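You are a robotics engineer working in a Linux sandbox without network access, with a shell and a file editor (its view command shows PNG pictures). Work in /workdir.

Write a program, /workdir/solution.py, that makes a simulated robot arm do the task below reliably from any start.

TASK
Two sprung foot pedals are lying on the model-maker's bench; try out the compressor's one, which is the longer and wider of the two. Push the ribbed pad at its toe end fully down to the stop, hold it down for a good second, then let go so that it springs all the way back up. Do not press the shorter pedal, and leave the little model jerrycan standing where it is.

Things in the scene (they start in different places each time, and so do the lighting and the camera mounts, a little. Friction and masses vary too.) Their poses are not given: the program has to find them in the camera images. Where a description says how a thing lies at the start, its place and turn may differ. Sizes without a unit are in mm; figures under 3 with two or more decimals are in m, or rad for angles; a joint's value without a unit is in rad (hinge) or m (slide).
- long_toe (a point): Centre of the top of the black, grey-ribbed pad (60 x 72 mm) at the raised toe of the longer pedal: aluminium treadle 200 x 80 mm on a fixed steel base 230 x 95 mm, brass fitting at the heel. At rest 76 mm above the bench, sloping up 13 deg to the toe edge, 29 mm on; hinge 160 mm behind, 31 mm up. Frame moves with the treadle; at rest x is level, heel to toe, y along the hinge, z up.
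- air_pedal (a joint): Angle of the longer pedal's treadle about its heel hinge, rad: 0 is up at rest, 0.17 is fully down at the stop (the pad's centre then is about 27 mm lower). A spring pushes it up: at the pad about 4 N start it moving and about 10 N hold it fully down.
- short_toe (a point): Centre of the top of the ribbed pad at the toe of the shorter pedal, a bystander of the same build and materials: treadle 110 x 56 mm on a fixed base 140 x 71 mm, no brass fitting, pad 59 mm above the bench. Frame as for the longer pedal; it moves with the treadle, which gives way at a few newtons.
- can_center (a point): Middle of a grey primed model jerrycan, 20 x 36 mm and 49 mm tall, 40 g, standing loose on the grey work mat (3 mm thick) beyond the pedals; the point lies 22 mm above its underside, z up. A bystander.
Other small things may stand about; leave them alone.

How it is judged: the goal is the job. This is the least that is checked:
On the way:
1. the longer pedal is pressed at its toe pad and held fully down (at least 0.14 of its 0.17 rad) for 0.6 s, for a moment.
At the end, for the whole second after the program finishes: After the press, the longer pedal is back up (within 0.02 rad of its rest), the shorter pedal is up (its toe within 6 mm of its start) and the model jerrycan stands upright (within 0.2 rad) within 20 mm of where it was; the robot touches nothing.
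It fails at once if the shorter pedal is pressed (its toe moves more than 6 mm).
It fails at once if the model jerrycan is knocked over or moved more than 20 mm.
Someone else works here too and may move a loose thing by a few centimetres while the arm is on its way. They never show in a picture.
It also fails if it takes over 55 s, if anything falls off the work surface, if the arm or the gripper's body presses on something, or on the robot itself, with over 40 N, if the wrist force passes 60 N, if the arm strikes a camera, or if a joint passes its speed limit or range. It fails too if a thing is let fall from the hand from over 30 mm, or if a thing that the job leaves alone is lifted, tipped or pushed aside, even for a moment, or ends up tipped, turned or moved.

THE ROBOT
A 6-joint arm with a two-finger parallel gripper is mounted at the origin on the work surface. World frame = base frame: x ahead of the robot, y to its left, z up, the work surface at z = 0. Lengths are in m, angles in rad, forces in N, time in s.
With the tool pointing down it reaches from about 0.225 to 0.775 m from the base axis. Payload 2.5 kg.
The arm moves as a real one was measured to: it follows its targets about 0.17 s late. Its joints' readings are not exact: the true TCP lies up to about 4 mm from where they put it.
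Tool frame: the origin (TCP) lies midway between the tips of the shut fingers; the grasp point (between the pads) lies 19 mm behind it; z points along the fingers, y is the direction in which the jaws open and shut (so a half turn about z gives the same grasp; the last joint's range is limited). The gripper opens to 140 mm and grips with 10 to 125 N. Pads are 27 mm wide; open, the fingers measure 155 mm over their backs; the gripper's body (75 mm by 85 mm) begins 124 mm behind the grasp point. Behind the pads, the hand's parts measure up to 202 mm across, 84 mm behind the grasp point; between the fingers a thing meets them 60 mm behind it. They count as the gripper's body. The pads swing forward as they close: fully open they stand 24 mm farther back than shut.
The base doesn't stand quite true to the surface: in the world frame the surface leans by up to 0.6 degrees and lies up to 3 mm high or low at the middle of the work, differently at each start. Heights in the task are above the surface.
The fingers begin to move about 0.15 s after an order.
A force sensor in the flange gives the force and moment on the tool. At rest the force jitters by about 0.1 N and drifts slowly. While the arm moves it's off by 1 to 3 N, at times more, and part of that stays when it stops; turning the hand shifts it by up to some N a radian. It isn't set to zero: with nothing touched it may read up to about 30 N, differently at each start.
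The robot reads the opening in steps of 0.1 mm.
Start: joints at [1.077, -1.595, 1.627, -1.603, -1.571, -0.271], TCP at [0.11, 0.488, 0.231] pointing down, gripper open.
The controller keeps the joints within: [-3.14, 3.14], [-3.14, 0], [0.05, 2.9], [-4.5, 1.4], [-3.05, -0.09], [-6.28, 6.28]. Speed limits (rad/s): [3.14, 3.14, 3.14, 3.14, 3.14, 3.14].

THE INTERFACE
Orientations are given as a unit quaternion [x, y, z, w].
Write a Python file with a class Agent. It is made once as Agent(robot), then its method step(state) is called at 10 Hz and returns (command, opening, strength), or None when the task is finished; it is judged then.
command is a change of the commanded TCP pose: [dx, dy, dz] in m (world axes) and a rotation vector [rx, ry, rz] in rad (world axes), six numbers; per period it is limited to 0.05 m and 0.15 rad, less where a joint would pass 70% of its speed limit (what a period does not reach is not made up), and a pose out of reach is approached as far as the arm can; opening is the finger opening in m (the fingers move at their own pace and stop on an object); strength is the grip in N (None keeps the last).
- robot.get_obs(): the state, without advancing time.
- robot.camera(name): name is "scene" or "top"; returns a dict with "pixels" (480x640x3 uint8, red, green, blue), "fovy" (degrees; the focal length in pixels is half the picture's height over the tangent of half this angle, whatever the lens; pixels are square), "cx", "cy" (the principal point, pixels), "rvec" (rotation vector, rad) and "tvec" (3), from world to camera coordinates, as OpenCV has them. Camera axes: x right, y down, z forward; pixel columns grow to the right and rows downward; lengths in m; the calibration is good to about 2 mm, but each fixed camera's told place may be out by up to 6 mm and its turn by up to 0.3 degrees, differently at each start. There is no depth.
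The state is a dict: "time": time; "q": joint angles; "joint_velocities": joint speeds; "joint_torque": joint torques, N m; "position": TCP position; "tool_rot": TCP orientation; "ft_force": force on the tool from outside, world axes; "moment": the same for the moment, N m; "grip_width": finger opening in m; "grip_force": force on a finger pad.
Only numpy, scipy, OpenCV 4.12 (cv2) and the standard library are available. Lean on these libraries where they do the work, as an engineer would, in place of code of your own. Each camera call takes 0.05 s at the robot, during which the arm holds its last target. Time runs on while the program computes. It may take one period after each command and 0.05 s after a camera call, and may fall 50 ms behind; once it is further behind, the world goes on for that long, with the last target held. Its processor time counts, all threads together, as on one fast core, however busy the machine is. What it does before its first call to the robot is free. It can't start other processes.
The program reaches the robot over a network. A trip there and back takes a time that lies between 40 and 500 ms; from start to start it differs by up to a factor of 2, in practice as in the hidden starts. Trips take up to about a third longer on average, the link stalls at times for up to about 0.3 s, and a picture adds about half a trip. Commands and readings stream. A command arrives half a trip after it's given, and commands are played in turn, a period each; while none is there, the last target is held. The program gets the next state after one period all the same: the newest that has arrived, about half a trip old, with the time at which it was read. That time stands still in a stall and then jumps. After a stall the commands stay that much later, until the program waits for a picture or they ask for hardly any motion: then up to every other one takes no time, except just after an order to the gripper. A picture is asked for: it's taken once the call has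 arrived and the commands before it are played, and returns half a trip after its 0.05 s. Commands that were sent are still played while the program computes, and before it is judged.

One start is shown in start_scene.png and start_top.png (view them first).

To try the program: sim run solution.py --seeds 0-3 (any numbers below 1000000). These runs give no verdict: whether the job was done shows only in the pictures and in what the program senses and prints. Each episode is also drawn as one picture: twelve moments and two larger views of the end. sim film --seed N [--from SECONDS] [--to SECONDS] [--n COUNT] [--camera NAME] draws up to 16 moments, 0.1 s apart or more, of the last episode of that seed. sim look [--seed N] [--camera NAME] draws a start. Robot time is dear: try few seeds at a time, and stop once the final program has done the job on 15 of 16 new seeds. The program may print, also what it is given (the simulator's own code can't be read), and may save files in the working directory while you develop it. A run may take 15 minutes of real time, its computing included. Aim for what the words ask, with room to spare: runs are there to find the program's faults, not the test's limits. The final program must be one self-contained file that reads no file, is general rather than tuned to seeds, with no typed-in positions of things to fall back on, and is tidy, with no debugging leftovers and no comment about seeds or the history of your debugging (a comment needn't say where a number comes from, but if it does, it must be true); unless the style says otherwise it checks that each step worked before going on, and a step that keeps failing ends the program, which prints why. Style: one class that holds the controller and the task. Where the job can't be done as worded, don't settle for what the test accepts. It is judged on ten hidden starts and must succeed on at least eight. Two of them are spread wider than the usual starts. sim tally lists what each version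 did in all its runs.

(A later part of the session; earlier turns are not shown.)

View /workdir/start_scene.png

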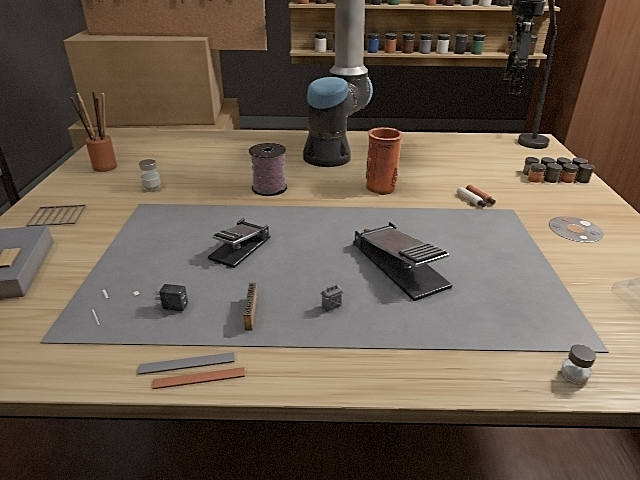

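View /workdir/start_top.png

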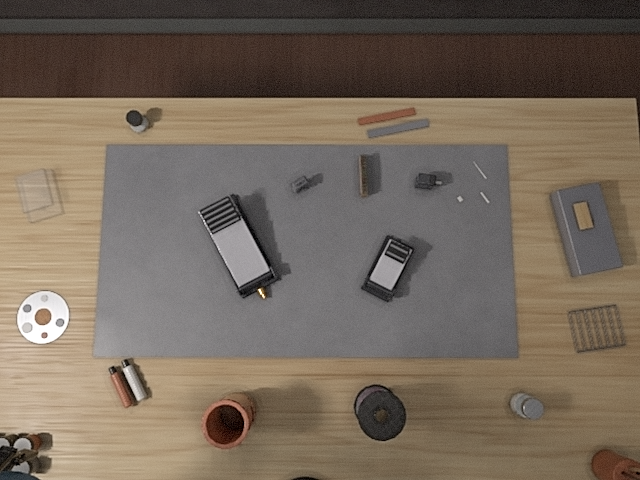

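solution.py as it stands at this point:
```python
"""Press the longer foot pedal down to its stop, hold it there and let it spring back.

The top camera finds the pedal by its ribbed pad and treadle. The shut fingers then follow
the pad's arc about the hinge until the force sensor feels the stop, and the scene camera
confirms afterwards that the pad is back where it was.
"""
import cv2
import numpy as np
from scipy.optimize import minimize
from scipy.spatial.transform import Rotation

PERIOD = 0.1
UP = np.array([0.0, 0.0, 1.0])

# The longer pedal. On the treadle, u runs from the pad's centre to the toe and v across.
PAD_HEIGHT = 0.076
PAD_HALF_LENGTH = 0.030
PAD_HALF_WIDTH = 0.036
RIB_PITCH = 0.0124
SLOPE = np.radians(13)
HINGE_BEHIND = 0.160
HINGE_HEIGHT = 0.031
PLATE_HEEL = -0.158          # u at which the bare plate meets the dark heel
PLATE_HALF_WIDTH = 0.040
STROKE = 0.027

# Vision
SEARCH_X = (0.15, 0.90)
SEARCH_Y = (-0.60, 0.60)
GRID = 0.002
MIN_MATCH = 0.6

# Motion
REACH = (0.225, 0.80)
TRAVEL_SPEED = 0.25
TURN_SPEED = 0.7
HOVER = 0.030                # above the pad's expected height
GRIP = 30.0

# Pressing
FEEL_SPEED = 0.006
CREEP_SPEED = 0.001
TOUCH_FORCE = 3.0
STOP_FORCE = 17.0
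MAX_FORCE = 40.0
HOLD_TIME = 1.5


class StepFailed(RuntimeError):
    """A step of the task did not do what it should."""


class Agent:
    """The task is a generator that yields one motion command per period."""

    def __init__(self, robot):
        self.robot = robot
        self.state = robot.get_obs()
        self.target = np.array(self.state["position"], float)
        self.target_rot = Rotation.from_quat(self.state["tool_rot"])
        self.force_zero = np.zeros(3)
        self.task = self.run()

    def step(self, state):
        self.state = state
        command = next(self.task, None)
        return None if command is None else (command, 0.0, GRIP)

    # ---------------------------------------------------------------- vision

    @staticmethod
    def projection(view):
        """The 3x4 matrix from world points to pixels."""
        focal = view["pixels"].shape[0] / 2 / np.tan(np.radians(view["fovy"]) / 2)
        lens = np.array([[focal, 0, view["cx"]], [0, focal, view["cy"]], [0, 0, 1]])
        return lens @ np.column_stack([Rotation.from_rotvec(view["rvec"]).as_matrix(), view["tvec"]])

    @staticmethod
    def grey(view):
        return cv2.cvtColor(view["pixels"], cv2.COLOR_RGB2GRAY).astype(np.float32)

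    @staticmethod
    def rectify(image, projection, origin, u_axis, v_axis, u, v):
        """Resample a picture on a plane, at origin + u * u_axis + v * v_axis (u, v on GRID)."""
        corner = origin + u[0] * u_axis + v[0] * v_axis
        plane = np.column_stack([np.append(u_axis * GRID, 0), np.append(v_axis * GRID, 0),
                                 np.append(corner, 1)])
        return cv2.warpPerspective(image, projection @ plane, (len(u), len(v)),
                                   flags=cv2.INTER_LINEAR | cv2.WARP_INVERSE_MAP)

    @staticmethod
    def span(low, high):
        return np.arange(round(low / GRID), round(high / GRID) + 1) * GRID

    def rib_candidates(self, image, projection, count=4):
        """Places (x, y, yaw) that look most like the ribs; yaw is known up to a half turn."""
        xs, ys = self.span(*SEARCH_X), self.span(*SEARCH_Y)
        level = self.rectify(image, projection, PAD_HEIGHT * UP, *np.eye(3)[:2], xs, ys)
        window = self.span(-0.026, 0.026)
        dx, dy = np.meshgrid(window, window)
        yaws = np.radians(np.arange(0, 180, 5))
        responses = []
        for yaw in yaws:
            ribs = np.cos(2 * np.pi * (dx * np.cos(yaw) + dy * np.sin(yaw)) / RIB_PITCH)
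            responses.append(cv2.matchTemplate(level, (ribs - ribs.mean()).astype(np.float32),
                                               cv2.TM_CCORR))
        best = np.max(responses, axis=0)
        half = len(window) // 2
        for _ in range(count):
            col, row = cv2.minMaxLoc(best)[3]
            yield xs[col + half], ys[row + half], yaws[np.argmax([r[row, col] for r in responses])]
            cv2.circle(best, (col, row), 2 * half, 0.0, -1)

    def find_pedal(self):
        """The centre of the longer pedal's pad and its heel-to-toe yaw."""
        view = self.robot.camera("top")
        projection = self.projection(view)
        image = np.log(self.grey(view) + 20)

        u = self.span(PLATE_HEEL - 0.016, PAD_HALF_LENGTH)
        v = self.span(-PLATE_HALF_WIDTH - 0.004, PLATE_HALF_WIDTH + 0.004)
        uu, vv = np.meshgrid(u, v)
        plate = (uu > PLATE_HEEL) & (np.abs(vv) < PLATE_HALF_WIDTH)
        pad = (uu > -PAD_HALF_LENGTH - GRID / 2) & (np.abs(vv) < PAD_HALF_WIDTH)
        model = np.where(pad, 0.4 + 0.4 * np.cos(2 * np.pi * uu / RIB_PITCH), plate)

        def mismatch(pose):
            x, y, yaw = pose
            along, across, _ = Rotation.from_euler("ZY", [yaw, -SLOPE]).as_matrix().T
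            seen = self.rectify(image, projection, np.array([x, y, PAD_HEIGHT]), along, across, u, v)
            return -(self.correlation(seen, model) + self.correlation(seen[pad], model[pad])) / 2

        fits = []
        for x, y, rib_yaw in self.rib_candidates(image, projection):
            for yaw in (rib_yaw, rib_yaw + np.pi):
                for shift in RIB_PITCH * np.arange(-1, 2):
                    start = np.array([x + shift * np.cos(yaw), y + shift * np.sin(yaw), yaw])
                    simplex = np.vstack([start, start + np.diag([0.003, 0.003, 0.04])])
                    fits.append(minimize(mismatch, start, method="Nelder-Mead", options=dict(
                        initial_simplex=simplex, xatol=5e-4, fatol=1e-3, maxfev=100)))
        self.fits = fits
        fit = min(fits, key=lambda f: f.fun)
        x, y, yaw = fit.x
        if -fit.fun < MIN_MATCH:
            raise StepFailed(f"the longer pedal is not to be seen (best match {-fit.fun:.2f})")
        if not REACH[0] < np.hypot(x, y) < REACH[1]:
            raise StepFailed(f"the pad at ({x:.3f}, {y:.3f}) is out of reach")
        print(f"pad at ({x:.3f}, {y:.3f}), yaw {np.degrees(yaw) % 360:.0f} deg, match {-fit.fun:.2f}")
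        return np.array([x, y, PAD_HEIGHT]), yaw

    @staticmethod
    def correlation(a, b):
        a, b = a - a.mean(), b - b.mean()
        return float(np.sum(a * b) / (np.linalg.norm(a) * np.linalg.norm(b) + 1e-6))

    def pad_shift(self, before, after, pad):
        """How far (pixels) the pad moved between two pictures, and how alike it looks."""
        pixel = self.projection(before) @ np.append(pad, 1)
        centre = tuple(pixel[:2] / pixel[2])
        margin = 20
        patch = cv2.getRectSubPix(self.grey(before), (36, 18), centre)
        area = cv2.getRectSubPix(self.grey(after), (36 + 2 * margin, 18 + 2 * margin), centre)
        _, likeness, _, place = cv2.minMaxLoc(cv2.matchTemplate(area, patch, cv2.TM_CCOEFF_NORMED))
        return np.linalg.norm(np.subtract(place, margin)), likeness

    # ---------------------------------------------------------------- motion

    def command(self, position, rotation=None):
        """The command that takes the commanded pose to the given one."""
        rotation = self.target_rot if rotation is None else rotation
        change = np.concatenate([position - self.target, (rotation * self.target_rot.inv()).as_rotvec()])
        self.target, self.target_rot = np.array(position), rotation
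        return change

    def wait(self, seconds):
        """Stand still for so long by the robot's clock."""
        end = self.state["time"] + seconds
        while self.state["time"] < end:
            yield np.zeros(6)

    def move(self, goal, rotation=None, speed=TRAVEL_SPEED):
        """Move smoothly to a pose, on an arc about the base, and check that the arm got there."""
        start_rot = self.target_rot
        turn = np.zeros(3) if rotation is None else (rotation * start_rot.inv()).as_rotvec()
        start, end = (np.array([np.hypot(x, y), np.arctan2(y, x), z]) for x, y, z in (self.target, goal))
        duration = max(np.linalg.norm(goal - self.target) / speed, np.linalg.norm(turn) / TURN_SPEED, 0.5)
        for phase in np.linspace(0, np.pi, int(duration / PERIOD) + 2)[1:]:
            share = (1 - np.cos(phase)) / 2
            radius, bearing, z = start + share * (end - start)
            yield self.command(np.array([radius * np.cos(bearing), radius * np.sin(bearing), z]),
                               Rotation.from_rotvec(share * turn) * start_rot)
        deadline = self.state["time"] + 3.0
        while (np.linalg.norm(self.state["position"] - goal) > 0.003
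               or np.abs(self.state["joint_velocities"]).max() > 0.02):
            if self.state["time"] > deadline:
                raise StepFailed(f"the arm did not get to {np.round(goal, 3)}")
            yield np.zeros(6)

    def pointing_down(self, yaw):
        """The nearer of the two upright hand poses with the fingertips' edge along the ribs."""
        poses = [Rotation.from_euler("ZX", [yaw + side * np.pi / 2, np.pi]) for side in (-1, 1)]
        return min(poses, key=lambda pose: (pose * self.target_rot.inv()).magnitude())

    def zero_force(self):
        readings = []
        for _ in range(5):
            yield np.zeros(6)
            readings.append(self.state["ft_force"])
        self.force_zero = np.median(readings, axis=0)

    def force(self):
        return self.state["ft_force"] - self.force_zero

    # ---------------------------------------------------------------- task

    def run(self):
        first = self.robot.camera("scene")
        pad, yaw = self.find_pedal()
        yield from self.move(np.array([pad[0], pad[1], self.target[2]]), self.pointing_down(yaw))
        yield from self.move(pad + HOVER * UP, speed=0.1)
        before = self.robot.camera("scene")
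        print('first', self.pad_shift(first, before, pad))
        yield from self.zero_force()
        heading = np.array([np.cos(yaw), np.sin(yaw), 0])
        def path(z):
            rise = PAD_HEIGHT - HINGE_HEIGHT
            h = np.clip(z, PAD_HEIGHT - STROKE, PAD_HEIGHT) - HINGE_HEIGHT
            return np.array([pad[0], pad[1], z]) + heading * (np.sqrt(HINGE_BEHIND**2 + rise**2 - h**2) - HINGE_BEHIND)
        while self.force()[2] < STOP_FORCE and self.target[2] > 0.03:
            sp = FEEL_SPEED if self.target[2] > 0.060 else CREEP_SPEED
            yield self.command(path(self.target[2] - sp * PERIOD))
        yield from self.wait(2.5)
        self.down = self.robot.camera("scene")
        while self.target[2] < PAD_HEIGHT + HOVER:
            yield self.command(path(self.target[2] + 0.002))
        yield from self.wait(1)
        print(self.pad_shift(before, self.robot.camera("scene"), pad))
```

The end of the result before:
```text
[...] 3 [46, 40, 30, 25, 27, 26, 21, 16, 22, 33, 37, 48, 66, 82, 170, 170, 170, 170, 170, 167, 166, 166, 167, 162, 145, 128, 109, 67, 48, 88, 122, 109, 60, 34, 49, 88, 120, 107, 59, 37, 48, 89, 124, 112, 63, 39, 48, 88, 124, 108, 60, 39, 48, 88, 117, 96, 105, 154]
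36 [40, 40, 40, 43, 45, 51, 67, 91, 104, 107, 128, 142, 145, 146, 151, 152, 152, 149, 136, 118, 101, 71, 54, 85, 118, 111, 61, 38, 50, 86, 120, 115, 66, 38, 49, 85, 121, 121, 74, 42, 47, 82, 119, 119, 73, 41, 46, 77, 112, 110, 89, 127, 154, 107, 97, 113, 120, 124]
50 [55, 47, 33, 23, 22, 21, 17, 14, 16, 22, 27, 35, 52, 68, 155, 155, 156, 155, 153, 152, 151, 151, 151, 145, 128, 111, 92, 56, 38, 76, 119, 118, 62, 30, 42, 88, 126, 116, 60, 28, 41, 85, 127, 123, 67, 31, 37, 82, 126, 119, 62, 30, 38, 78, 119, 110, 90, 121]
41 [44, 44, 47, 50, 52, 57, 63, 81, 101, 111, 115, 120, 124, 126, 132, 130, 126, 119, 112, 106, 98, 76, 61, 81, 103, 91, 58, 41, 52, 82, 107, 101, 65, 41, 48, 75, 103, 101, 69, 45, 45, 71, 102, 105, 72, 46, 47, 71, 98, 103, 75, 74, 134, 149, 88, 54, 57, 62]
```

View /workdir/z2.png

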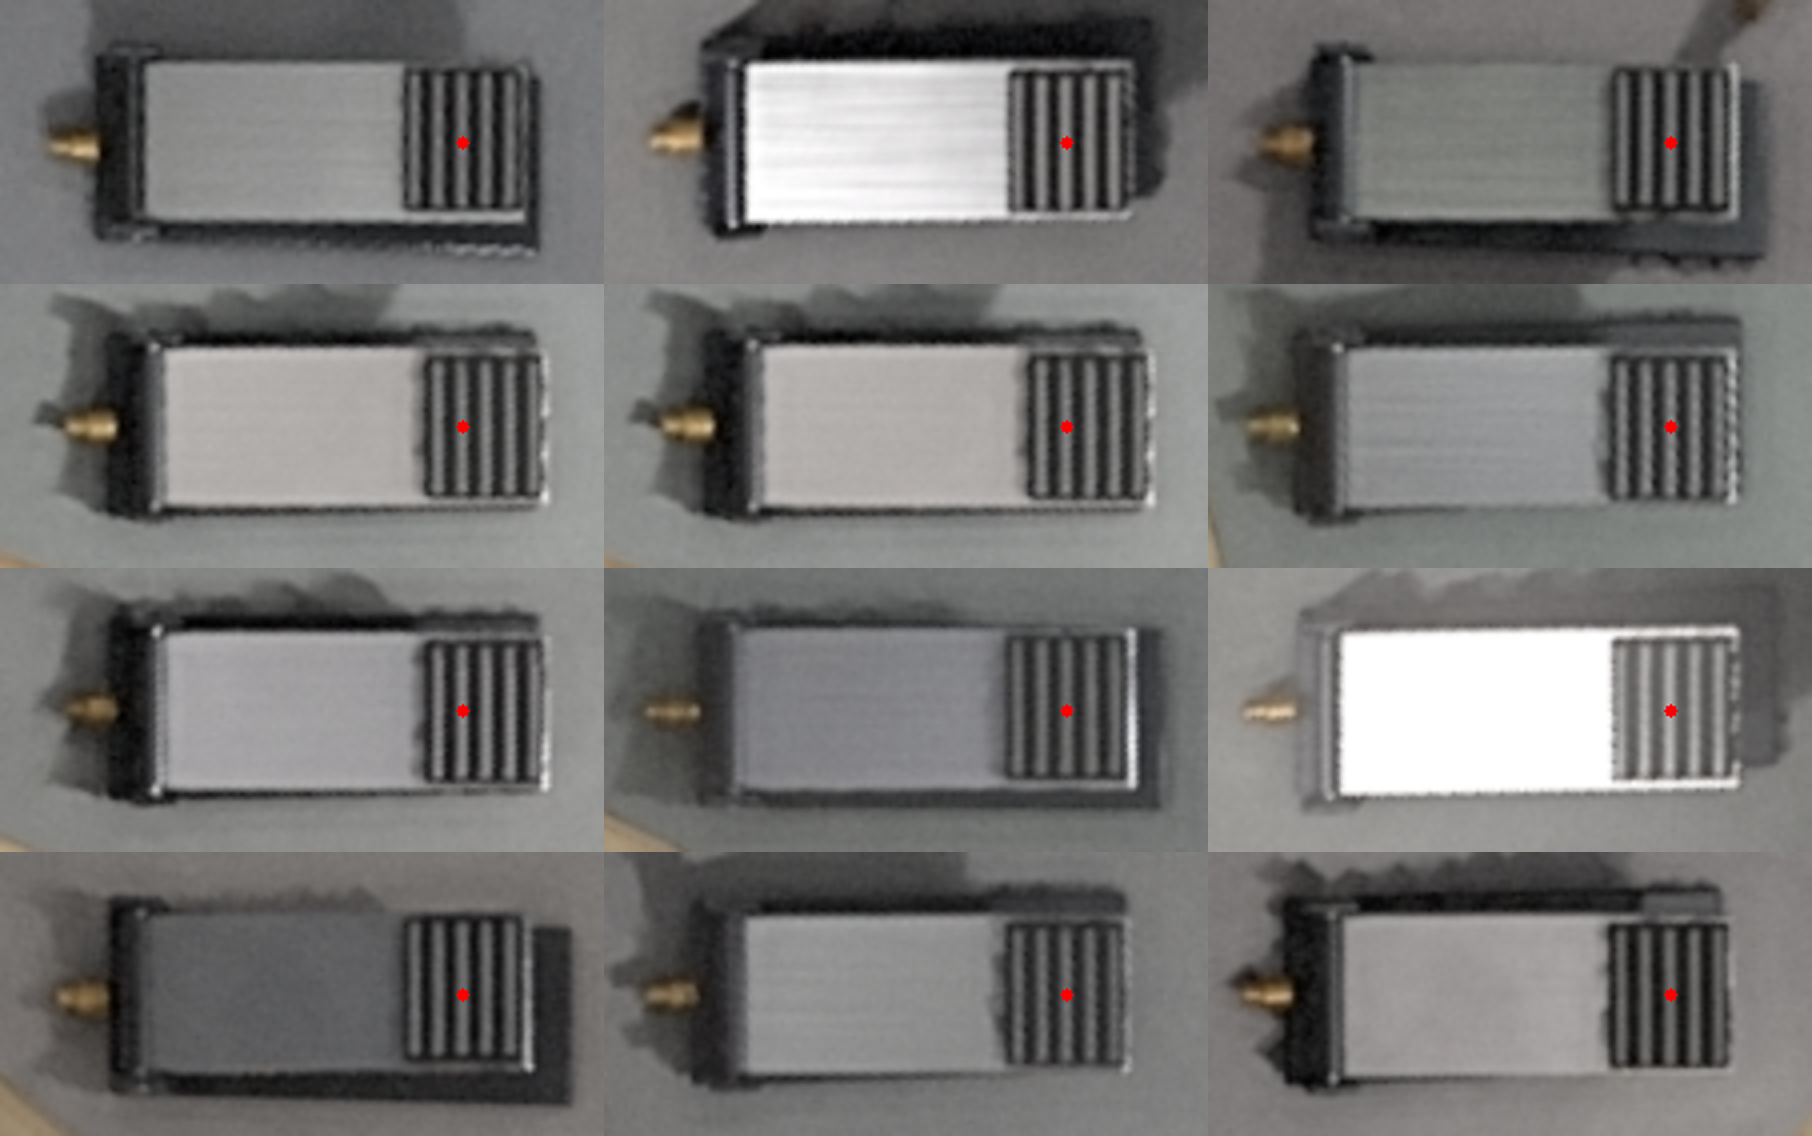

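```bash
cd /workdir; python3 - <<'E'
s=open('solution.py').read()
s=s.replace('''STROKE = 0.027
''','''FITTING_BEHIND = 0.190       # middle of the brass fitting, behind the pad's centre
FITTING_HEIGHT = 0.016
FITTING_HALF_SIZE = (0.012, 0.007)
STROKE = 0.027
''')
s=s.replace('''        image = np.log(self.grey(view) + 20)
''','''        image = np.log(self.grey(view) + 20)
        yellowness = view["pixels"][..., 0].astype(np.float32) - view["pixels"][..., 2]
''')
s=s.replace('''RIB_PITCH), plate)
''','''RIB_PITCH), plate)
        ribs = pad & (np.abs(uu) < 2 * RIB_PITCH)
        near = self.span(-0.022, 0.022)
        fitting = np.outer(np.abs(near) < FITTING_HALF_SIZE[1], np.abs(near) < FITTING_HALF_SIZE[0])
''')
s=s.replace('''            return -(self.correlation(seen, model) + self.correlation(seen[pad], model[pad])) / 2
''','''            heading = np.cross(across, UP)
            heel = np.array([x, y, FITTING_HEIGHT]) - FITTING_BEHIND * heading
            brass = self.rectify(yellowness, projection, heel, heading, across, near, near)
            return -np.mean([self.correlation(seen, model), self.correlation(seen[ribs], model[ribs]),
                             self.correlation(brass, fitting)])
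''')
s=s.replace("        self.fits = fits\n","")
open('solution.py','w').write(s)
E
python3 vt.py | head -108| paste - -
cat > dev.py <<'E'
import pickle,time,numpy as np
ns={}
exec(open('/workdir/solution.py').read(),ns)
class Spy:
    def __init__(s,r): s.r=r;s.pics=[]
    def get_obs(s): return s.r.get_obs()
    def camera(s,n):
        v=s.r.camera(n);s.pics.append((n,v));return v
class Agent(ns['Agent']):
    def __init__(s,r):
        s.log=[];super().__init__(Spy(r))
    def step(s,st):
        c=super().step(st)
        s.log.append((st,s.target.copy(),s.force_zero.copy()))
        if c is None:
            f=f'/workdir/data/r{time.time_ns()}.pkl';pickle.dump((s.log,s.robot.pics),open(f,'wb'));print(f)
        return c
E
```

View /workdir/z.png

```text
pad at (0.592, -0.193), yaw 11 deg, match 0.88	     near 0.63 far 0.34 r 0.623 cpu 0.74
pad at (0.664, 0.108), yaw 303 deg, match 0.87	     near 0.60 far 0.33 r 0.673 cpu 0.76
pad at (0.603, -0.122), yaw 62 deg, match 0.83	     near 0.61 far 0.26 r 0.615 cpu 0.67
pad at (0.483, 0.345), yaw 68 deg, match 0.86	     near 0.68 far 0.32 r 0.594 cpu 0.76
pad at (0.560, -0.247), yaw 330 deg, match 0.87	     near 0.64 far 0.25 r 0.612 cpu 0.69
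pad at (0.606, 0.138), yaw 302 deg, match 0.87	     near 0.65 far 0.39 r 0.622 cpu 0.77
pad at (0.449, 0.374), yaw 69 deg, match 0.83	     near 0.75 far 0.30 r 0.584 cpu 0.79
pad at (0.591, -0.108), yaw 64 deg, match 0.83	     near 0.60 far 0.24 r 0.601 cpu 0.74
pad at (0.640, 0.134), yaw 304 deg, match 0.85	     near 0.63 far 0.32 r 0.654 cpu 0.76
pad at (0.592, -0.193), yaw 11 deg, match 0.88	     near 0.63 far 0.35 r 0.623 cpu 0.74
pad at (0.581, 0.141), yaw 303 deg, match 0.86	     near 0.66 far 0.28 r 0.598 cpu 0.74
pad at (0.558, -0.226), yaw 332 deg, match 0.87	     near 0.65 far 0.26 r 0.602 cpu 0.70
pad at (0.588, 0.087), yaw 343 deg, match 0.89	     near 0.61 far 0.24 r 0.594 cpu 0.71
pad at (0.549, -0.093), yaw 322 deg, match 0.89	     near 0.64 far 0.32 r 0.557 cpu 0.67
pad at (0.536, 0.343), yaw 39 deg, match 0.85	     near 0.65 far 0.30 r 0.636 cpu 0.64
pad at (0.686, -0.031), yaw 41 deg, match 0.87	     near 0.63 far 0.27 r 0.686 cpu 0.77
pad at (0.579, 0.088), yaw 311 deg, match 0.89	     near 0.65 far 0.30 r 0.586 cpu 0.79
pad at (0.536, 0.069), yaw 297 deg, match 0.87	     near 0.67 far 0.36 r 0.540 cpu 0.71
pad at (0.595, -0.148), yaw 316 deg, match 0.87	     near 0.61 far 0.29 r 0.613 cpu 0.67
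pad at (0.608, -0.151), yaw 329 deg, match 0.90	     near 0.68 far 0.31 r 0.627 cpu 0.75
pad at (0.509, -0.221), yaw 50 deg, match 0.83	     near 0.59 far 0.21 r 0.555 cpu 0.68
pad at (0.645, 0.133), yaw 297 deg, match 0.86	     near 0.60 far 0.25 r 0.659 cpu 0.69
pad at (0.562, -0.192), yaw 342 deg, match 0.89	     near 0.64 far 0.25 r 0.594 cpu 0.74
pad at (0.593, 0.067), yaw 342 deg, match 0.88	     near 0.61 far 0.39 r 0.597 cpu 0.72
pad at (0.527, -0.262), yaw 302 deg, match 0.89	     near 0.70 far 0.26 r 0.589 cpu 0.76
pad at (0.523, -0.087), yaw 301 deg, match 0.89	     near 0.60 far 0.28 r 0.531 cpu 0.74
pad at (0.682, 0.190), yaw 356 deg, match 0.86	     near 0.59 far 0.28 r 0.708 cpu 0.78
pad at (0.553, 0.248), yaw 305 deg, match 0.77	     near 0.47 far 0.27 r 0.606 cpu 0.75
pad at (0.561, -0.030), yaw 23 deg, match 0.84	     near 0.71 far 0.23 r 0.562 cpu 0.67
pad at (0.623, 0.231), yaw 306 deg, match 0.85	     near 0.61 far 0.26 r 0.664 cpu 0.68
pad at (0.610, 0.120), yaw 32 deg, match 0.90	     near 0.64 far 0.35 r 0.621 cpu 0.71
pad at (0.598, 0.163), yaw 344 deg, match 0.85	     near 0.62 far 0.22 r 0.620 cpu 0.74
pad at (0.612, 0.146), yaw 29 deg, match 0.88	     near 0.68 far 0.31 r 0.629 cpu 0.67
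pad at (0.571, -0.280), yaw 336 deg, match 0.89	     near 0.71 far 0.32 r 0.636 cpu 0.48
pad at (0.604, 0.155), yaw 357 deg, match 0.86	     near 0.65 far 0.31 r 0.623 cpu 0.44
pad at (0.645, 0.186), yaw 330 deg, match 0.87	     near 0.61 far 0.32 r 0.672 cpu 0.46
pad at (0.516, 0.211), yaw 15 deg, match 0.84	     near 0.72 far 0.26 r 0.558 cpu 0.45
pad at (0.606, -0.288), yaw 356 deg, match 0.85	     near 0.65 far 0.30 r 0.671 cpu 0.56
pad at (0.651, -0.256), yaw 338 deg, match 0.87	     near 0.64 far 0.29 r 0.700 cpu 0.70
pad at (0.581, -0.310), yaw 326 deg, match 0.87	     near 0.68 far 0.33 r 0.658 cpu 0.47
pad at (0.627, 0.286), yaw 20 deg, match 0.87	     near 0.61 far 0.26 r 0.689 cpu 0.60
pad at (0.457, -0.064), yaw 64 deg, match 0.85	     near 0.78 far 0.22 r 0.462 cpu 0.61
pad at (0.539, 0.186), yaw 347 deg, match 0.83	     near 0.68 far 0.31 r 0.570 cpu 0.54
pad at (0.615, 0.262), yaw 338 deg, match 0.82	     near 0.60 far 0.38 r 0.668 cpu 0.45
pad at (0.623, 0.197), yaw 18 deg, match 0.86	     near 0.69 far 0.32 r 0.654 cpu 0.68
pad at (0.664, -0.095), yaw 335 deg, match 0.88	     near 0.67 far 0.26 r 0.671 cpu 0.60
pad at (0.592, -0.277), yaw 343 deg, match 0.89	     near 0.65 far 0.21 r 0.654 cpu 0.47
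pad at (0.531, 0.380), yaw 46 deg, match 0.83	     near 0.70 far 0.33 r 0.653 cpu 0.44
pad at (0.545, 0.241), yaw 26 deg, match 0.85	     near 0.72 far 0.26 r 0.596 cpu 0.44
pad at (0.595, 0.105), yaw 47 deg, match 0.87	     near 0.73 far 0.26 r 0.605 cpu 0.41
pad at (0.450, 0.351), yaw 67 deg, match 0.86	     near 0.69 far 0.25 r 0.571 cpu 0.43
pad at (0.557, 0.214), yaw 44 deg, match 0.85	     near 0.68 far 0.35 r 0.597 cpu 0.42
pad at (0.631, -0.276), yaw 2 deg, match 0.85	     near 0.65 far 0.23 r 0.688 cpu 0.47
pad at (0.641, 0.221), yaw 29 deg, match 0.84	     near 0.69 far 0.26 r 0.678 cpu 0.50
```

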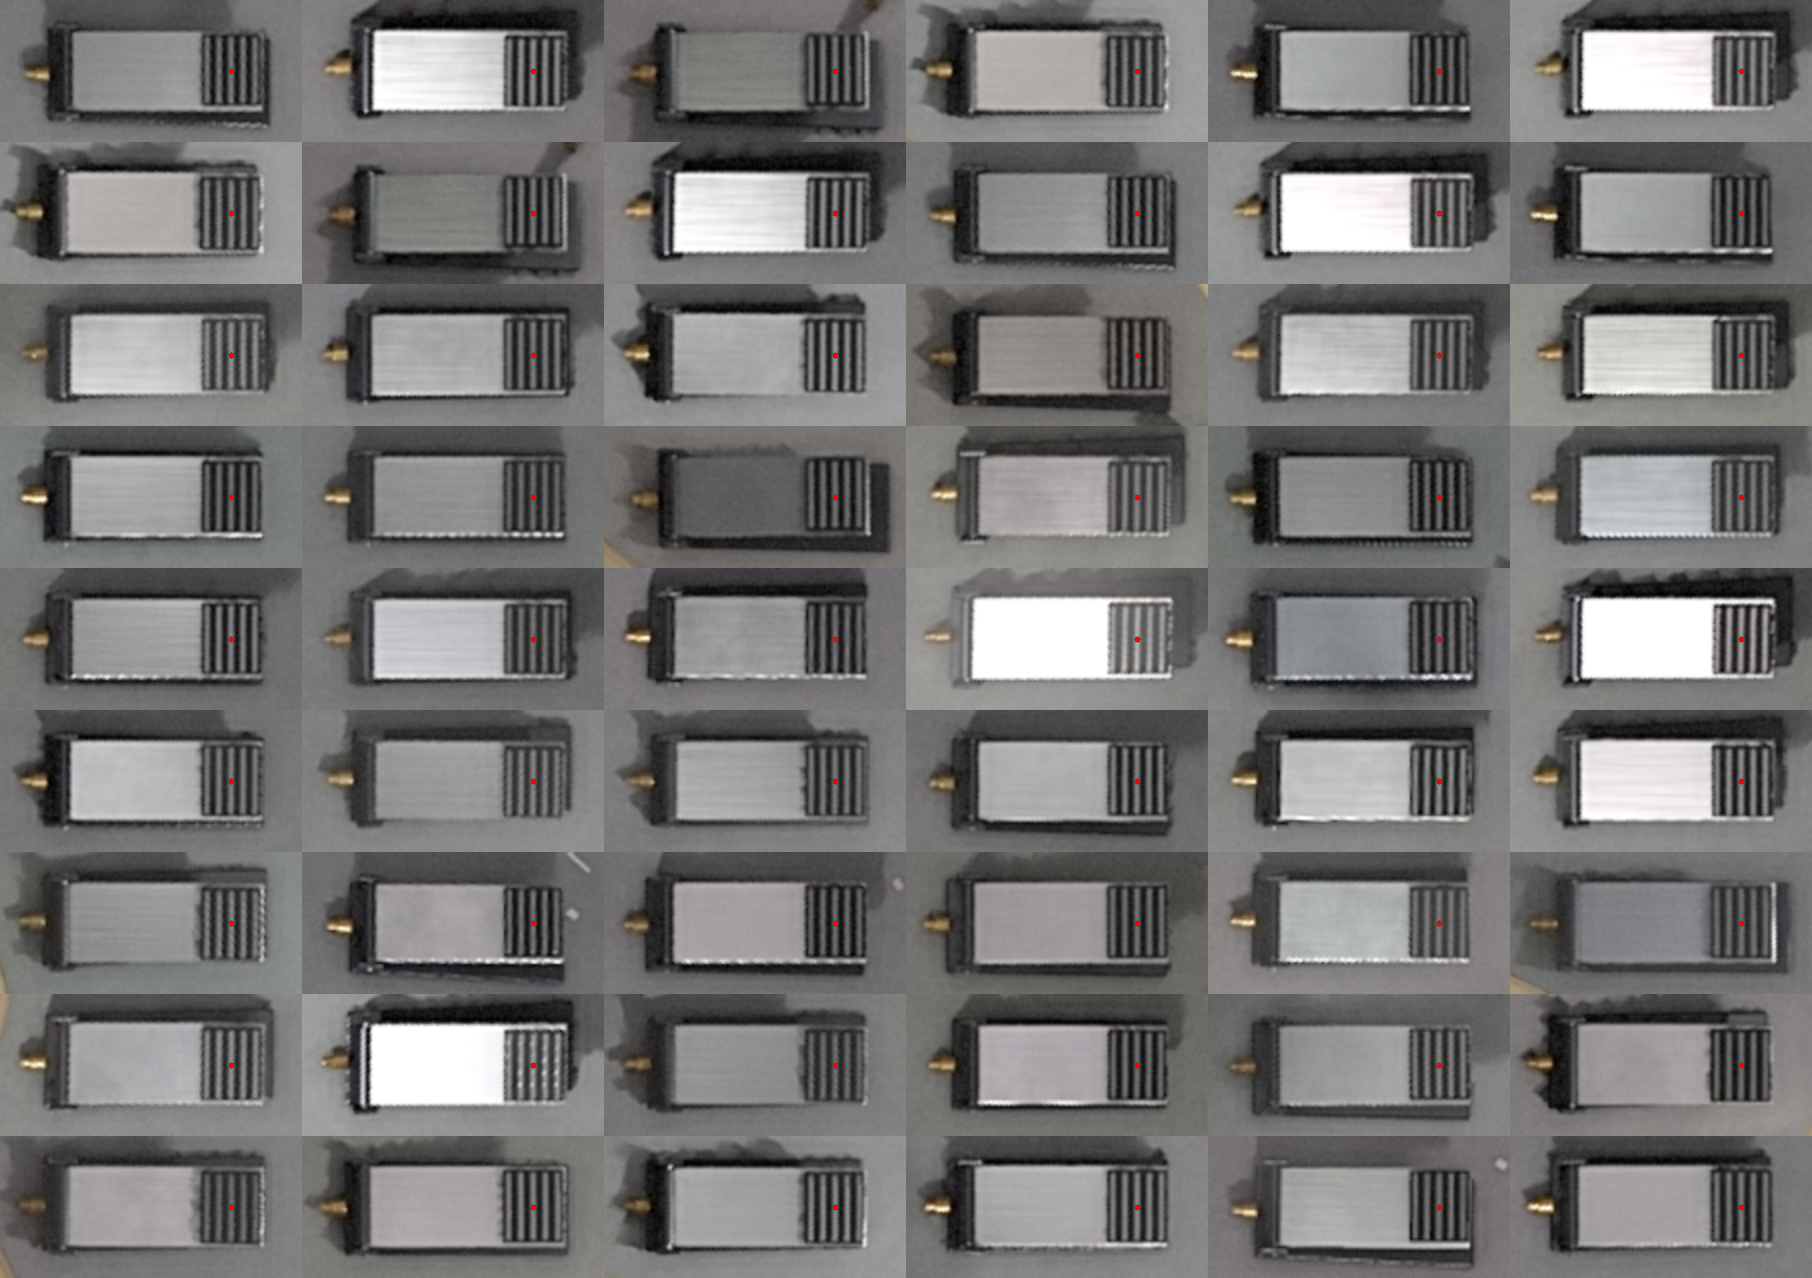

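```bash
cd /workdir; sim run dev.py --seeds 0-1; cat > pl.py <<'E'
import pickle,glob,sys,numpy as np
for f in sorted(glob.glob('data/r*.pkl'))[-int(sys.argv[1]):]:
    log,pics=pickle.load(open(f,'rb'));print(f)
    for i,(st,t,z) in enumerate(log):
        if z.any() and (i%3==0 or 11<(st['ft_force']-z)[2]): print('%d t%.2f cmd %.1f z %.1f'%(i,st['time'],t[2]*1e3,st['position'][2]*1e3),np.round(st['ft_force']-z,1),'%.1f'%(st['grip_width']*1e3))
E
python3 pl.py 2
```

```text
seed 0: ran (30.77 s, 0.42 s of it while the program computed)
  peaks (forces smoothed over 0.04 s; joint_speed as a share of its limit): {'wrist_N': 20.85, 'joint_speed': 0.49}
  printed:
    pad at (0.483, 0.345), yaw 68 deg, match 0.86
    first (np.float64(0.0), 0.9874599575996399)
    (np.float64(0.0), 0.9986743330955505)
    /workdir/data/r1799219347099681885.pkl
seed 1: ran (36.36 s, 0.43 s of it while the program computed)
  peaks (forces smoothed over 0.04 s; joint_speed as a share of its limit): {'wrist_N': 21.53, 'joint_speed': 0.43}
  printed:
    pad at (0.603, -0.122), yaw 62 deg, match 0.84
    first (np.float64(0.0), 0.9740614295005798)
    (np.float64(0.0), 0.9951752424240112)
    /workdir/data/r1799219353799389574.pkl
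seed 0 drawn, picture: /workdir/pics/film_8_0.png
seed 1 drawn, picture: /workdir/pics/film_8_1.png
2 run
data/r1799219347099681885.pkl
48 t6.02 cmd 105.4 z 106.0 [-0.1  0.   0. ] 0.0
51 t6.32 cmd 103.6 z 105.9 [ 0.1 -0.3 -0. ] 0.0
54 t6.62 cmd 101.8 z 104.3 [0.1 0.5 0.2] 0.0
57 t6.92 cmd 100.0 z 102.5 [-0.4  0.4 -0. ] 0.0
60 t7.22 cmd 98.2 z 100.7 [-0.2  0.6 -0.2] 0.0
63 t7.52 cmd 96.4 z 98.9 [ 0.8  0.1 -0.4] 0.0
66 t7.82 cmd 94.6 z 97.1 [ 1.   0.8 -0.5] 0.0
69 t8.12 cmd 92.8 z 95.3 [ 0.7  0.6 -0.1] 0.0
72 t8.42 cmd 91.0 z 93.5 [0.2 0.2 0.2] 0.0
75 t8.72 cmd 89.2 z 91.7 [ 0.4 -0.1  0.2] 0.0
78 t9.02 cmd 87.4 z 89.9 [ 0.  -0.1  0.2] 0.0
81 t9.32 cmd 85.6 z 88.1 [ 0.1 -0.1  0. ] 0.0
84 t9.62 cmd 83.8 z 86.3 [ 0.4 -0.3 -0.1] 0.0
87 t9.92 cmd 82.0 z 84.5 [ 0.3 -0.4  0.4] 0.0
90 t10.22 cmd 80.2 z 82.8 [-0.6 -0.4  3.5] -0.0
93 t10.52 cmd 78.4 z 81.3 [-0.3  1.5  4.2] 0.0
96 t10.82 cmd 76.6 z 79.6 [-0.   2.8  5.3] 0.0
99 t11.12 cmd 74.8 z 77.9 [-0.1  2.8  4.9] 0.0
102 t11.42 cmd 73.0 z 76.2 [-0.1  3.8  5.4] 0.0
105 t11.72 cmd 71.2 z 74.4 [0.1 4.2 5.9] 0.0
108 t12.02 cmd 69.4 z 72.6 [0.5 3.6 5.5] 0.0
111 t12.32 cmd 67.6 z 70.8 [-0.1  4.   6.1] 0.0
114 t12.62 cmd 65.8 z 69.0 [-0.1  3.6  7. ] 0.0
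117 t12.92 cmd 64.0 z 67.2 [-0.5  3.   7. ] 0.0
120 t13.22 cmd 62.2 z 65.4 [-0.7  2.7  7.6] 0.0
123 t13.52 cmd 60.4 z 63.6 [-1.8  3.1  8.1] 0.0
126 t13.82 cmd 59.6 z 61.8 [-1.2  2.   7.8] 0.0
129 t14.12 cmd 59.3 z 60.5 [-1.7  2.1  8.4] 0.0
132 t14.42 cmd 59.0 z 60.2 [-1.9  2.8  8.6] 0.0
135 t14.72 cmd 58.7 z 59.9 [-2.   2.   8.4] 0.0
138 t15.02 cmd 58.4 z 59.6 [-2.4  2.   8.2] 0.0
141 t15.32 cmd 58.1 z 59.3 [-1.9  1.7  8.5] 0.0
144 t15.62 cmd 57.8 z 59.0 [-1.9  1.5  8.6] 0.0
147 t15.92 cmd 57.5 z 58.7 [-2.2  1.8  8.3] 0.0
150 t16.22 cmd 57.2 z 58.4 [-2.2  2.   8.5] 0.0
153 t16.52 cmd 56.9 z 58.1 [-2.3  2.2  8.8] 0.0
156 t16.82 cmd 56.6 z 57.8 [-2.   2.2  8.1] 0.0
159 t17.12 cmd 56.3 z 57.5 [-2.   1.9  8.6] 0.0
162 t17.42 cmd 56.0 z 57.2 [-2.2  1.5  8.1] 0.0
165 t17.72 cmd 55.7 z 56.9 [-2.8  2.1  7.9] 0.0
168 t18.02 cmd 55.4 z 56.6 [-2.7  1.6  8. ] 0.0
171 t18.32 cmd 55.1 z 56.3 [-2.2  1.1  8.4] 0.0
174 t18.62 cmd 54.8 z 56.0 [-2.5  1.2  8.9] 0.0
177 t18.92 cmd 54.5 z 55.7 [-2.4  1.4  8.4] 0.0
180 t19.22 cmd 54.2 z 55.4 [-2.   1.5  8.6] 0.0
183 t19.52 cmd 53.9 z 55.1 [-2.2  1.3  8.9] -0.0
186 t19.82 cmd 53.6 z 54.8 [-2.3  1.2  9.1] -0.0
189 t20.12 cmd 53.3 z 54.5 [-2.6  1.6  9.3] -0.0
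192 t20.42 cmd 53.0 z 54.2 [-2.3  1.3  9.2] -0.0
195 t20.72 cmd 52.7 z 53.9 [-2.   1.3  9.2] -0.0
198 t21.02 cmd 52.4 z 53.6 [-2.5  1.5  9.4] -0.0
201 t21.32 cmd 52.1 z 53.3 [-2.4  1.7  8.7] -0.0
204 t21.62 cmd 51.8 z 53.0 [-2.4  1.6  9.6] -0.0
206 t21.82 cmd 51.6 z 52.9 [-2.9  1.3 11.4] -0.0
207 t21.92 cmd 51.5 z 52.8 [-3.5  1.  12.5] -0.0
208 t22.02 cmd 51.4 z 52.8 [-3.6  0.8 12.8] -0.0
209 t22.12 cmd 51.3 z 52.7 [-3.9  0.5 13.8] -0.0
210 t22.22 cmd 51.2 z 52.7 [-4.3  0.5 14.7] -0.0
211 t22.32 cmd 51.1 z 52.6 [-4.9  0.6 15.5] -0.0
212 t22.42 cmd 51.0 z 52.6 [-5.1  0.2 16.3] -0.0
213 t22.52 cmd 51.0 z 52.6 [-5.6  0.5 17.2] -0.0
214 t22.62 cmd 51.0 z 52.5 [-5.7 -0.1 17.9] -0.0
215 t22.72 cmd 51.0 z 52.5 [-6.1 -0.5 18.8] -0.0
216 t22.82 cmd 51.0 z 52.4 [-6.  -0.  18.6] -0.0
217 t22.92 cmd 51.0 z 52.4 [-6.3 -0.5 19.2] -0.0
218 t23.02 cmd 51.0 z 52.4 [-6.4 -0.5 19.6] -0.0
219 t23.12 cmd 51.0 z 52.4 [-6.2 -0.5 19.2] -0.0
220 t23.22 cmd 51.0 z 52.4 [-6.5 -0.3 19.2] -0.0
221 t23.32 cmd 51.0 z 52.4 [-6.4 -0.3 19.5] -0.0
222 t23.42 cmd 51.0 z 52.4 [-6.7 -0.4 19.4] -0.0
223 t23.52 cmd 51.0 z 52.4 [-6.7 -0.2 19.4] -0.0
224 t23.62 cmd 51.0 z 52.4 [-6.7 -0.4 19.3] -0.0
225 t23.72 cmd 51.0 z 52.4 [-6.6 -0.2 19.3] -0.0
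226 t23.82 cmd 51.0 z 52.4 [-6.7 -0.6 19.2] -0.0
227 t23.92 cmd 51.0 z 52.4 [-6.5 -0.6 19.4] -0.0
228 t24.02 cmd 51.0 z 52.4 [-6.7 -0.3 19.1] -0.0
229 t24.12 cmd 51.0 z 52.4 [-6.5 -0.2 19.6] -0.0
230 t24.22 cmd 51.0 z 52.4 [-6.3 -0.3 19.7] -0.0
231 t24.32 cmd 51.0 z 52.4 [-6.5 -0.3 19.1] -0.0
232 t24.42 cmd 51.0 z 52.4 [-6.5 -0.4 19.3] -0.0
233 t24.52 cmd 51.0 z 52.4 [-6.6 -0.5 19.5] -0.0
234 t24.62 cmd 51.0 z 52.4 [-6.5 -0.2 19.2] -0.0
235 t24.72 cmd 51.0 z 52.4 [-6.5 -0.6 19.1] -0.0
236 t24.82 cmd 51.0 z 52.4 [-6.7 -0.6 19.3] -0.0
237 t24.92 cmd 51.0 z 52.4 [-6.5 -0.5 19.3] -0.0
238 t25.02 cmd 53.0 z 52.4 [-6.6 -0.1 19.6] -0.0
239 t25.41 cmd 55.0 z 52.4 [-6.5 -0.2 19.2] -0.0
240 t25.51 cmd 57.0 z 52.4 [-6.3 -0.7 19.5] -0.0
241 t25.61 cmd 59.0 z 52.8 [-3.9  0.2 12.8] -0.0
243 t25.81 cmd 63.0 z 55.5 [-2.1  1.4  8.6] -0.0
246 t26.11 cmd 69.0 z 61.4 [-0.7  1.8  7.7] 0.0
249 t26.41 cmd 75.0 z 67.4 [-0.9  2.6  5.6] 0.0
252 t26.71 cmd 81.0 z 73.4 [0.1 3.8 4.5] 0.0
255 t27.01 cmd 87.0 z 79.2 [-0.   1.3  3.7] 0.0
258 t27.31 cmd 93.0 z 84.7 [ 0.8  0.  -2. ] -0.0
261 t27.61 cmd 99.0 z 90.7 [ 0.   0.4 -0.7] -0.0
264 t27.91 cmd 105.0 z 96.7 [ 0.4 -0.1 -1. ] -0.0
267 t28.21 cmd 107.0 z 102.7 [ 0.1  0.7 -1.4] -0.0
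270 t28.51 cmd 107.0 z 106.8 [ 0.6  0.  -0.9] -0.0
273 t28.81 cmd 107.0 z 107.0 [ 0.9  0.5 -0.7] -0.0
276 t29.11 cmd 107.0 z 107.0 [ 0.7 -0.  -0.8] -0.0
data/r1799219353799389574.pkl
60 t7.05 cmd 104.2 z 106.0 [ 0.1 -0.3 -0.3] 0.0
63 t7.35 cmd 102.4 z 104.6 [-0.4 -0.7  0.1] 0.0
66 t7.65 cmd 100.6 z 102.8 [ 0.3 -0.5  0.2] 0.0
69 t7.95 cmd 98.8 z 101.0 [ 0.9 -0.6  0.4] 0.0
72 t8.25 cmd 97.0 z 99.2 [ 0.6 -0.3  0.4] 0.0
75 t8.55 cmd 95.2 z 97.4 [ 0.5 -0.   0.8] 0.0
78 t8.85 cmd 93.4 z 95.6 [ 0.5 -0.   0.4] 0.0
81 t9.15 cmd 91.6 z 93.8 [ 0.9 -0.4  0.6] 0.0
84 t9.45 cmd 89.8 z 92.0 [ 0.4 -0.4  0.4] 0.0
87 t9.75 cmd 88.0 z 90.2 [ 0.6 -0.   1. ] 0.0
90 t10.05 cmd 86.2 z 88.4 [0.4 0.  0.5] 0.0
93 t10.35 cmd 84.4 z 86.6 [ 0.5 -0.8  0.4] 0.0
96 t10.65 cmd 82.6 z 84.8 [ 0.9 -0.1  0.4] 0.0
99 t10.95 cmd 80.8 z 83.0 [1.2 0.1 0.2] 0.0
102 t11.25 cmd 79.0 z 81.2 [ 1.  -0.3 -0. ] 0.0
105 t11.55 cmd 77.2 z 79.4 [ 1.4 -0.4  0.2] 0.0
108 t11.85 cmd 75.4 z 77.6 [ 0.7 -1.   0.1] 0.0
111 t12.15 cmd 73.6 z 76.2 [-0.3  0.9  4. ] 0.0
114 t12.45 cmd 71.8 z 74.4 [-0.6  1.   5.4] 0.0
117 t12.75 cmd 70.0 z 72.6 [-1.6  1.4  5.8] 0.0
120 t13.05 cmd 68.2 z 70.8 [-1.4  1.3  6.1] 0.0
123 t13.35 cmd 66.4 z 69.0 [-1.   1.6  6.3] 0.0
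126 t13.65 cmd 64.6 z 67.3 [-1.1  1.6  6.2] 0.0
129 t13.95 cmd 62.8 z 65.5 [-1.9  1.7  6. ] 0.0
132 t14.25 cmd 61.0 z 63.7 [-1.9  1.8  7.1] -0.0
135 t14.55 cmd 59.7 z 61.9 [-2.7  1.8  6.7] -0.0
138 t14.85 cmd 59.4 z 60.4 [-2.7  1.8  7.5] -0.0
141 t15.15 cmd 59.1 z 60.0 [-2.9  1.3  7.1] -0.0
144 t15.45 cmd 58.8 z 59.6 [-2.6  1.1  7.3] -0.0
147 t15.75 cmd 58.5 z 59.4 [-3.3  1.6  7.1] -0.0
150 t16.05 cmd 58.2 z 59.1 [-3.2  1.5  7.4] -0.0
153 t16.35 cmd 57.9 z 58.8 [-3.4  1.2  7.4] -0.0
156 t16.65 cmd 57.6 z 58.5 [-3.3  1.5  7.7] -0.0
159 t16.95 cmd 57.3 z 58.2 [-3.9  1.   7.8] -0.0
162 t17.25 cmd 57.0 z 57.9 [-3.4  1.5  7.8] -0.0
165 t17.55 cmd 56.7 z 57.6 [-3.6  1.4  7.9] -0.0
168 t17.85 cmd 56.4 z 57.3 [-3.3  1.8  8.2] -0.0
171 t18.15 cmd 56.1 z 57.0 [-3.5  1.6  7.9] -0.0
174 t18.45 cmd 55.8 z 56.7 [-4.1  1.7  8.4] -0.0
177 t18.75 cmd 55.5 z 56.4 [-3.4  1.1  8.5] -0.0
180 t19.05 cmd 55.2 z 56.1 [-3.3  1.5  8.2] -0.0
183 t19.35 cmd 54.9 z 55.8 [-3.4  1.2  8.3] -0.0
186 t19.65 cmd 54.6 z 55.5 [-3.1  0.9  8.3] -0.0
189 t19.95 cmd 54.3 z 55.2 [-3.6  0.9  8.5] -0.0
192 t20.25 cmd 54.0 z 54.9 [-3.4  0.6  8.3] -0.0
195 t20.55 cmd 53.7 z 54.6 [-3.5  0.6  8.1] -0.0
198 t20.85 cmd 53.4 z 54.3 [-3.7  0.4  8.4] -0.0
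201 t21.15 cmd 53.1 z 54.0 [-3.5  0.3  8.1] -0.0
204 t21.45 cmd 52.8 z 53.7 [-3.6  0.6  8.7] -0.0
207 t21.75 cmd 52.5 z 53.4 [-3.5  0.8  8.9] -0.0
210 t22.05 cmd 52.2 z 53.1 [-3.4  0.5  8.6] -0.0
213 t22.35 cmd 51.9 z 52.8 [-3.5  0.6  9.3] -0.0
216 t22.65 cmd 51.6 z 52.5 [-4.   0.8  8.9] -0.0
219 t22.95 cmd 51.3 z 52.2 [-3.4  1.5  9.5] -0.0
222 t23.25 cmd 51.0 z 51.9 [-3.7  1.1  9.6] -0.0
225 t23.55 cmd 50.7 z 51.6 [-3.5  1.6  9.8] -0.0
228 t23.85 cmd 50.4 z 51.3 [-3.4  1.1  9.6] -0.0
231 t24.15 cmd 50.1 z 51.0 [-3.6  1.4  9.2] -0.0
234 t24.45 cmd 49.8 z 50.7 [-4.   1.6  9.6] -0.0
237 t24.75 cmd 49.5 z 50.4 [-3.7  1.9  9.3] -0.0
240 t25.05 cmd 49.2 z 50.1 [-3.9  1.6  9.4] -0.0
243 t25.35 cmd 48.9 z 49.8 [-3.8  1.3  9.6] -0.0
246 t25.65 cmd 48.6 z 49.5 [-3.6  1.9  9.5] -0.0
249 t25.95 cmd 48.3 z 49.2 [-3.5  2.4 10.1] -0.0
252 t26.25 cmd 48.0 z 48.9 [-3.4  2.1  9.3] -0.0
255 t26.55 cmd 47.7 z 48.6 [-3.7  1.8  9.7] -0.0
258 t26.85 cmd 47.4 z 48.4 [-3.5  2.1 10. ] -0.0
261 t27.15 cmd 47.1 z 48.1 [-3.7  1.8  9.7] -0.0
263 t27.35 cmd 46.9 z 47.9 [-4.4  2.2 11.9] -0.0
264 t27.45 cmd 46.8 z 47.9 [-4.3  2.7 11.6] -0.0
265 t27.55 cmd 46.7 z 47.9 [-5.   2.6 13. ] -0.0
266 t27.65 cmd 46.6 z 47.8 [-5.4  2.7 13.2] -0.0
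267 t27.75 cmd 46.5 z 47.8 [-5.7  3.1 14.6] -0.0
268 t27.85 cmd 46.4 z 47.7 [-6.2  3.5 15.4] -0.0
269 t27.95 cmd 46.3 z 47.7 [-6.6  3.4 16. ] -0.0
270 t28.05 cmd 46.3 z 47.6 [-6.4  3.6 17.2] -0.0
271 t28.15 cmd 46.3 z 47.6 [-6.7  4.  18.1] -0.0
272 t28.25 cmd 46.3 z 47.5 [-7.6  3.6 18.6] -0.0
273 t28.35 cmd 46.3 z 47.5 [-7.4  3.9 19.1] -0.0
274 t28.45 cmd 46.3 z 47.5 [-7.5  4.  19.3] -0.0
275 t28.55 cmd 46.3 z 47.5 [-7.8  3.5 18.9] -0.0
276 t28.65 cmd 46.3 z 47.5 [-7.8  3.7 19.1] -0.0
277 t28.75 cmd 46.3 z 47.5 [-7.2  3.7 19.2] -0.0
278 t28.85 cmd 46.3 z 47.5 [-7.5  3.8 18.8] -0.0
279 t28.95 cmd 46.3 z 47.5 [-7.4  3.9 19.2] -0.0
280 t29.05 cmd 46.3 z 47.5 [-7.3  3.7 18.9] -0.0
281 t29.15 cmd 46.3 z 47.5 [-7.3  3.9 18.9] -0.0
282 t29.25 cmd 46.3 z 47.5 [-7.4  3.7 19.3] -0.0
283 t29.35 cmd 46.3 z 47.5 [-7.6  3.5 18.7] -0.0
284 t29.45 cmd 46.3 z 47.5 [-7.4  3.9 19. ] -0.0
285 t29.55 cmd 46.3 z 47.5 [-7.6  4.  19.3] -0.0
286 t29.65 cmd 46.3 z 47.5 [-7.7  3.9 18.9] -0.0
287 t29.75 cmd 46.3 z 47.5 [-7.2  3.8 19.2] -0.0
288 t29.85 cmd 46.3 z 47.5 [-7.3  3.8 19. ] -0.0
289 t29.95 cmd 46.3 z 47.5 [-7.2  4.  18.8] -0.0
290 t30.05 cmd 46.3 z 47.5 [-7.7  3.6 19.2] -0.0
291 t30.15 cmd 46.3 z 47.5 [-7.6  3.8 19.4] -0.0
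292 t30.25 cmd 46.3 z 47.5 [-7.6  3.9 19.2] -0.0
293 t30.35 cmd 46.3 z 47.5 [-7.3  3.7 19.2] -0.0
294 t30.45 cmd 46.3 z 47.5 [-7.4  3.9 18.8] -0.0
295 t30.55 cmd 48.3 z 47.5 [-7.4  4.  19.3] -0.0
296 t30.88 cmd 50.3 z 47.5 [-7.4  4.  19.1] -0.0
297 t30.98 cmd 52.3 z 47.6 [-6.7  3.6 17.4] -0.0
300 t31.27 cmd 58.3 z 51.4 [-3.6  0.4  8.6] -0.0
303 t31.57 cmd 64.3 z 57.3 [-3.4  0.9  6.5] -0.0
306 t31.88 cmd 70.3 z 63.2 [-3.   1.6  5.8] -0.0
309 t32.17 cmd 76.3 z 69.2 [-1.6  1.2  4.1] 0.0
312 t32.48 cmd 82.3 z 75.1 [-0.9  1.3  3.9] 0.0
315 t32.77 cmd 88.3 z 80.8 [-0.3  0.3 -0.7] -0.0
318 t33.08 cmd 94.3 z 86.8 [-0.  -0.3 -0.7] -0.0
321 t33.38 cmd 100.3 z 92.8 [ 0.2 -0.8 -1. ] -0.0
324 t33.67 cmd 106.3 z 98.8 [ 0.7  0.1 -0.8] -0.0
327 t33.98 cmd 106.3 z 104.7 [ 1.1 -1.  -1.1] -0.0
330 t34.27 cmd 106.3 z 106.3 [ 0.8 -0.2 -0.4] -0.0
333 t34.58 cmd 106.3 z 106.3 [ 0.8 -0.5 -0.4] -0.0
```

View /workdir/pics/film_8_1.png

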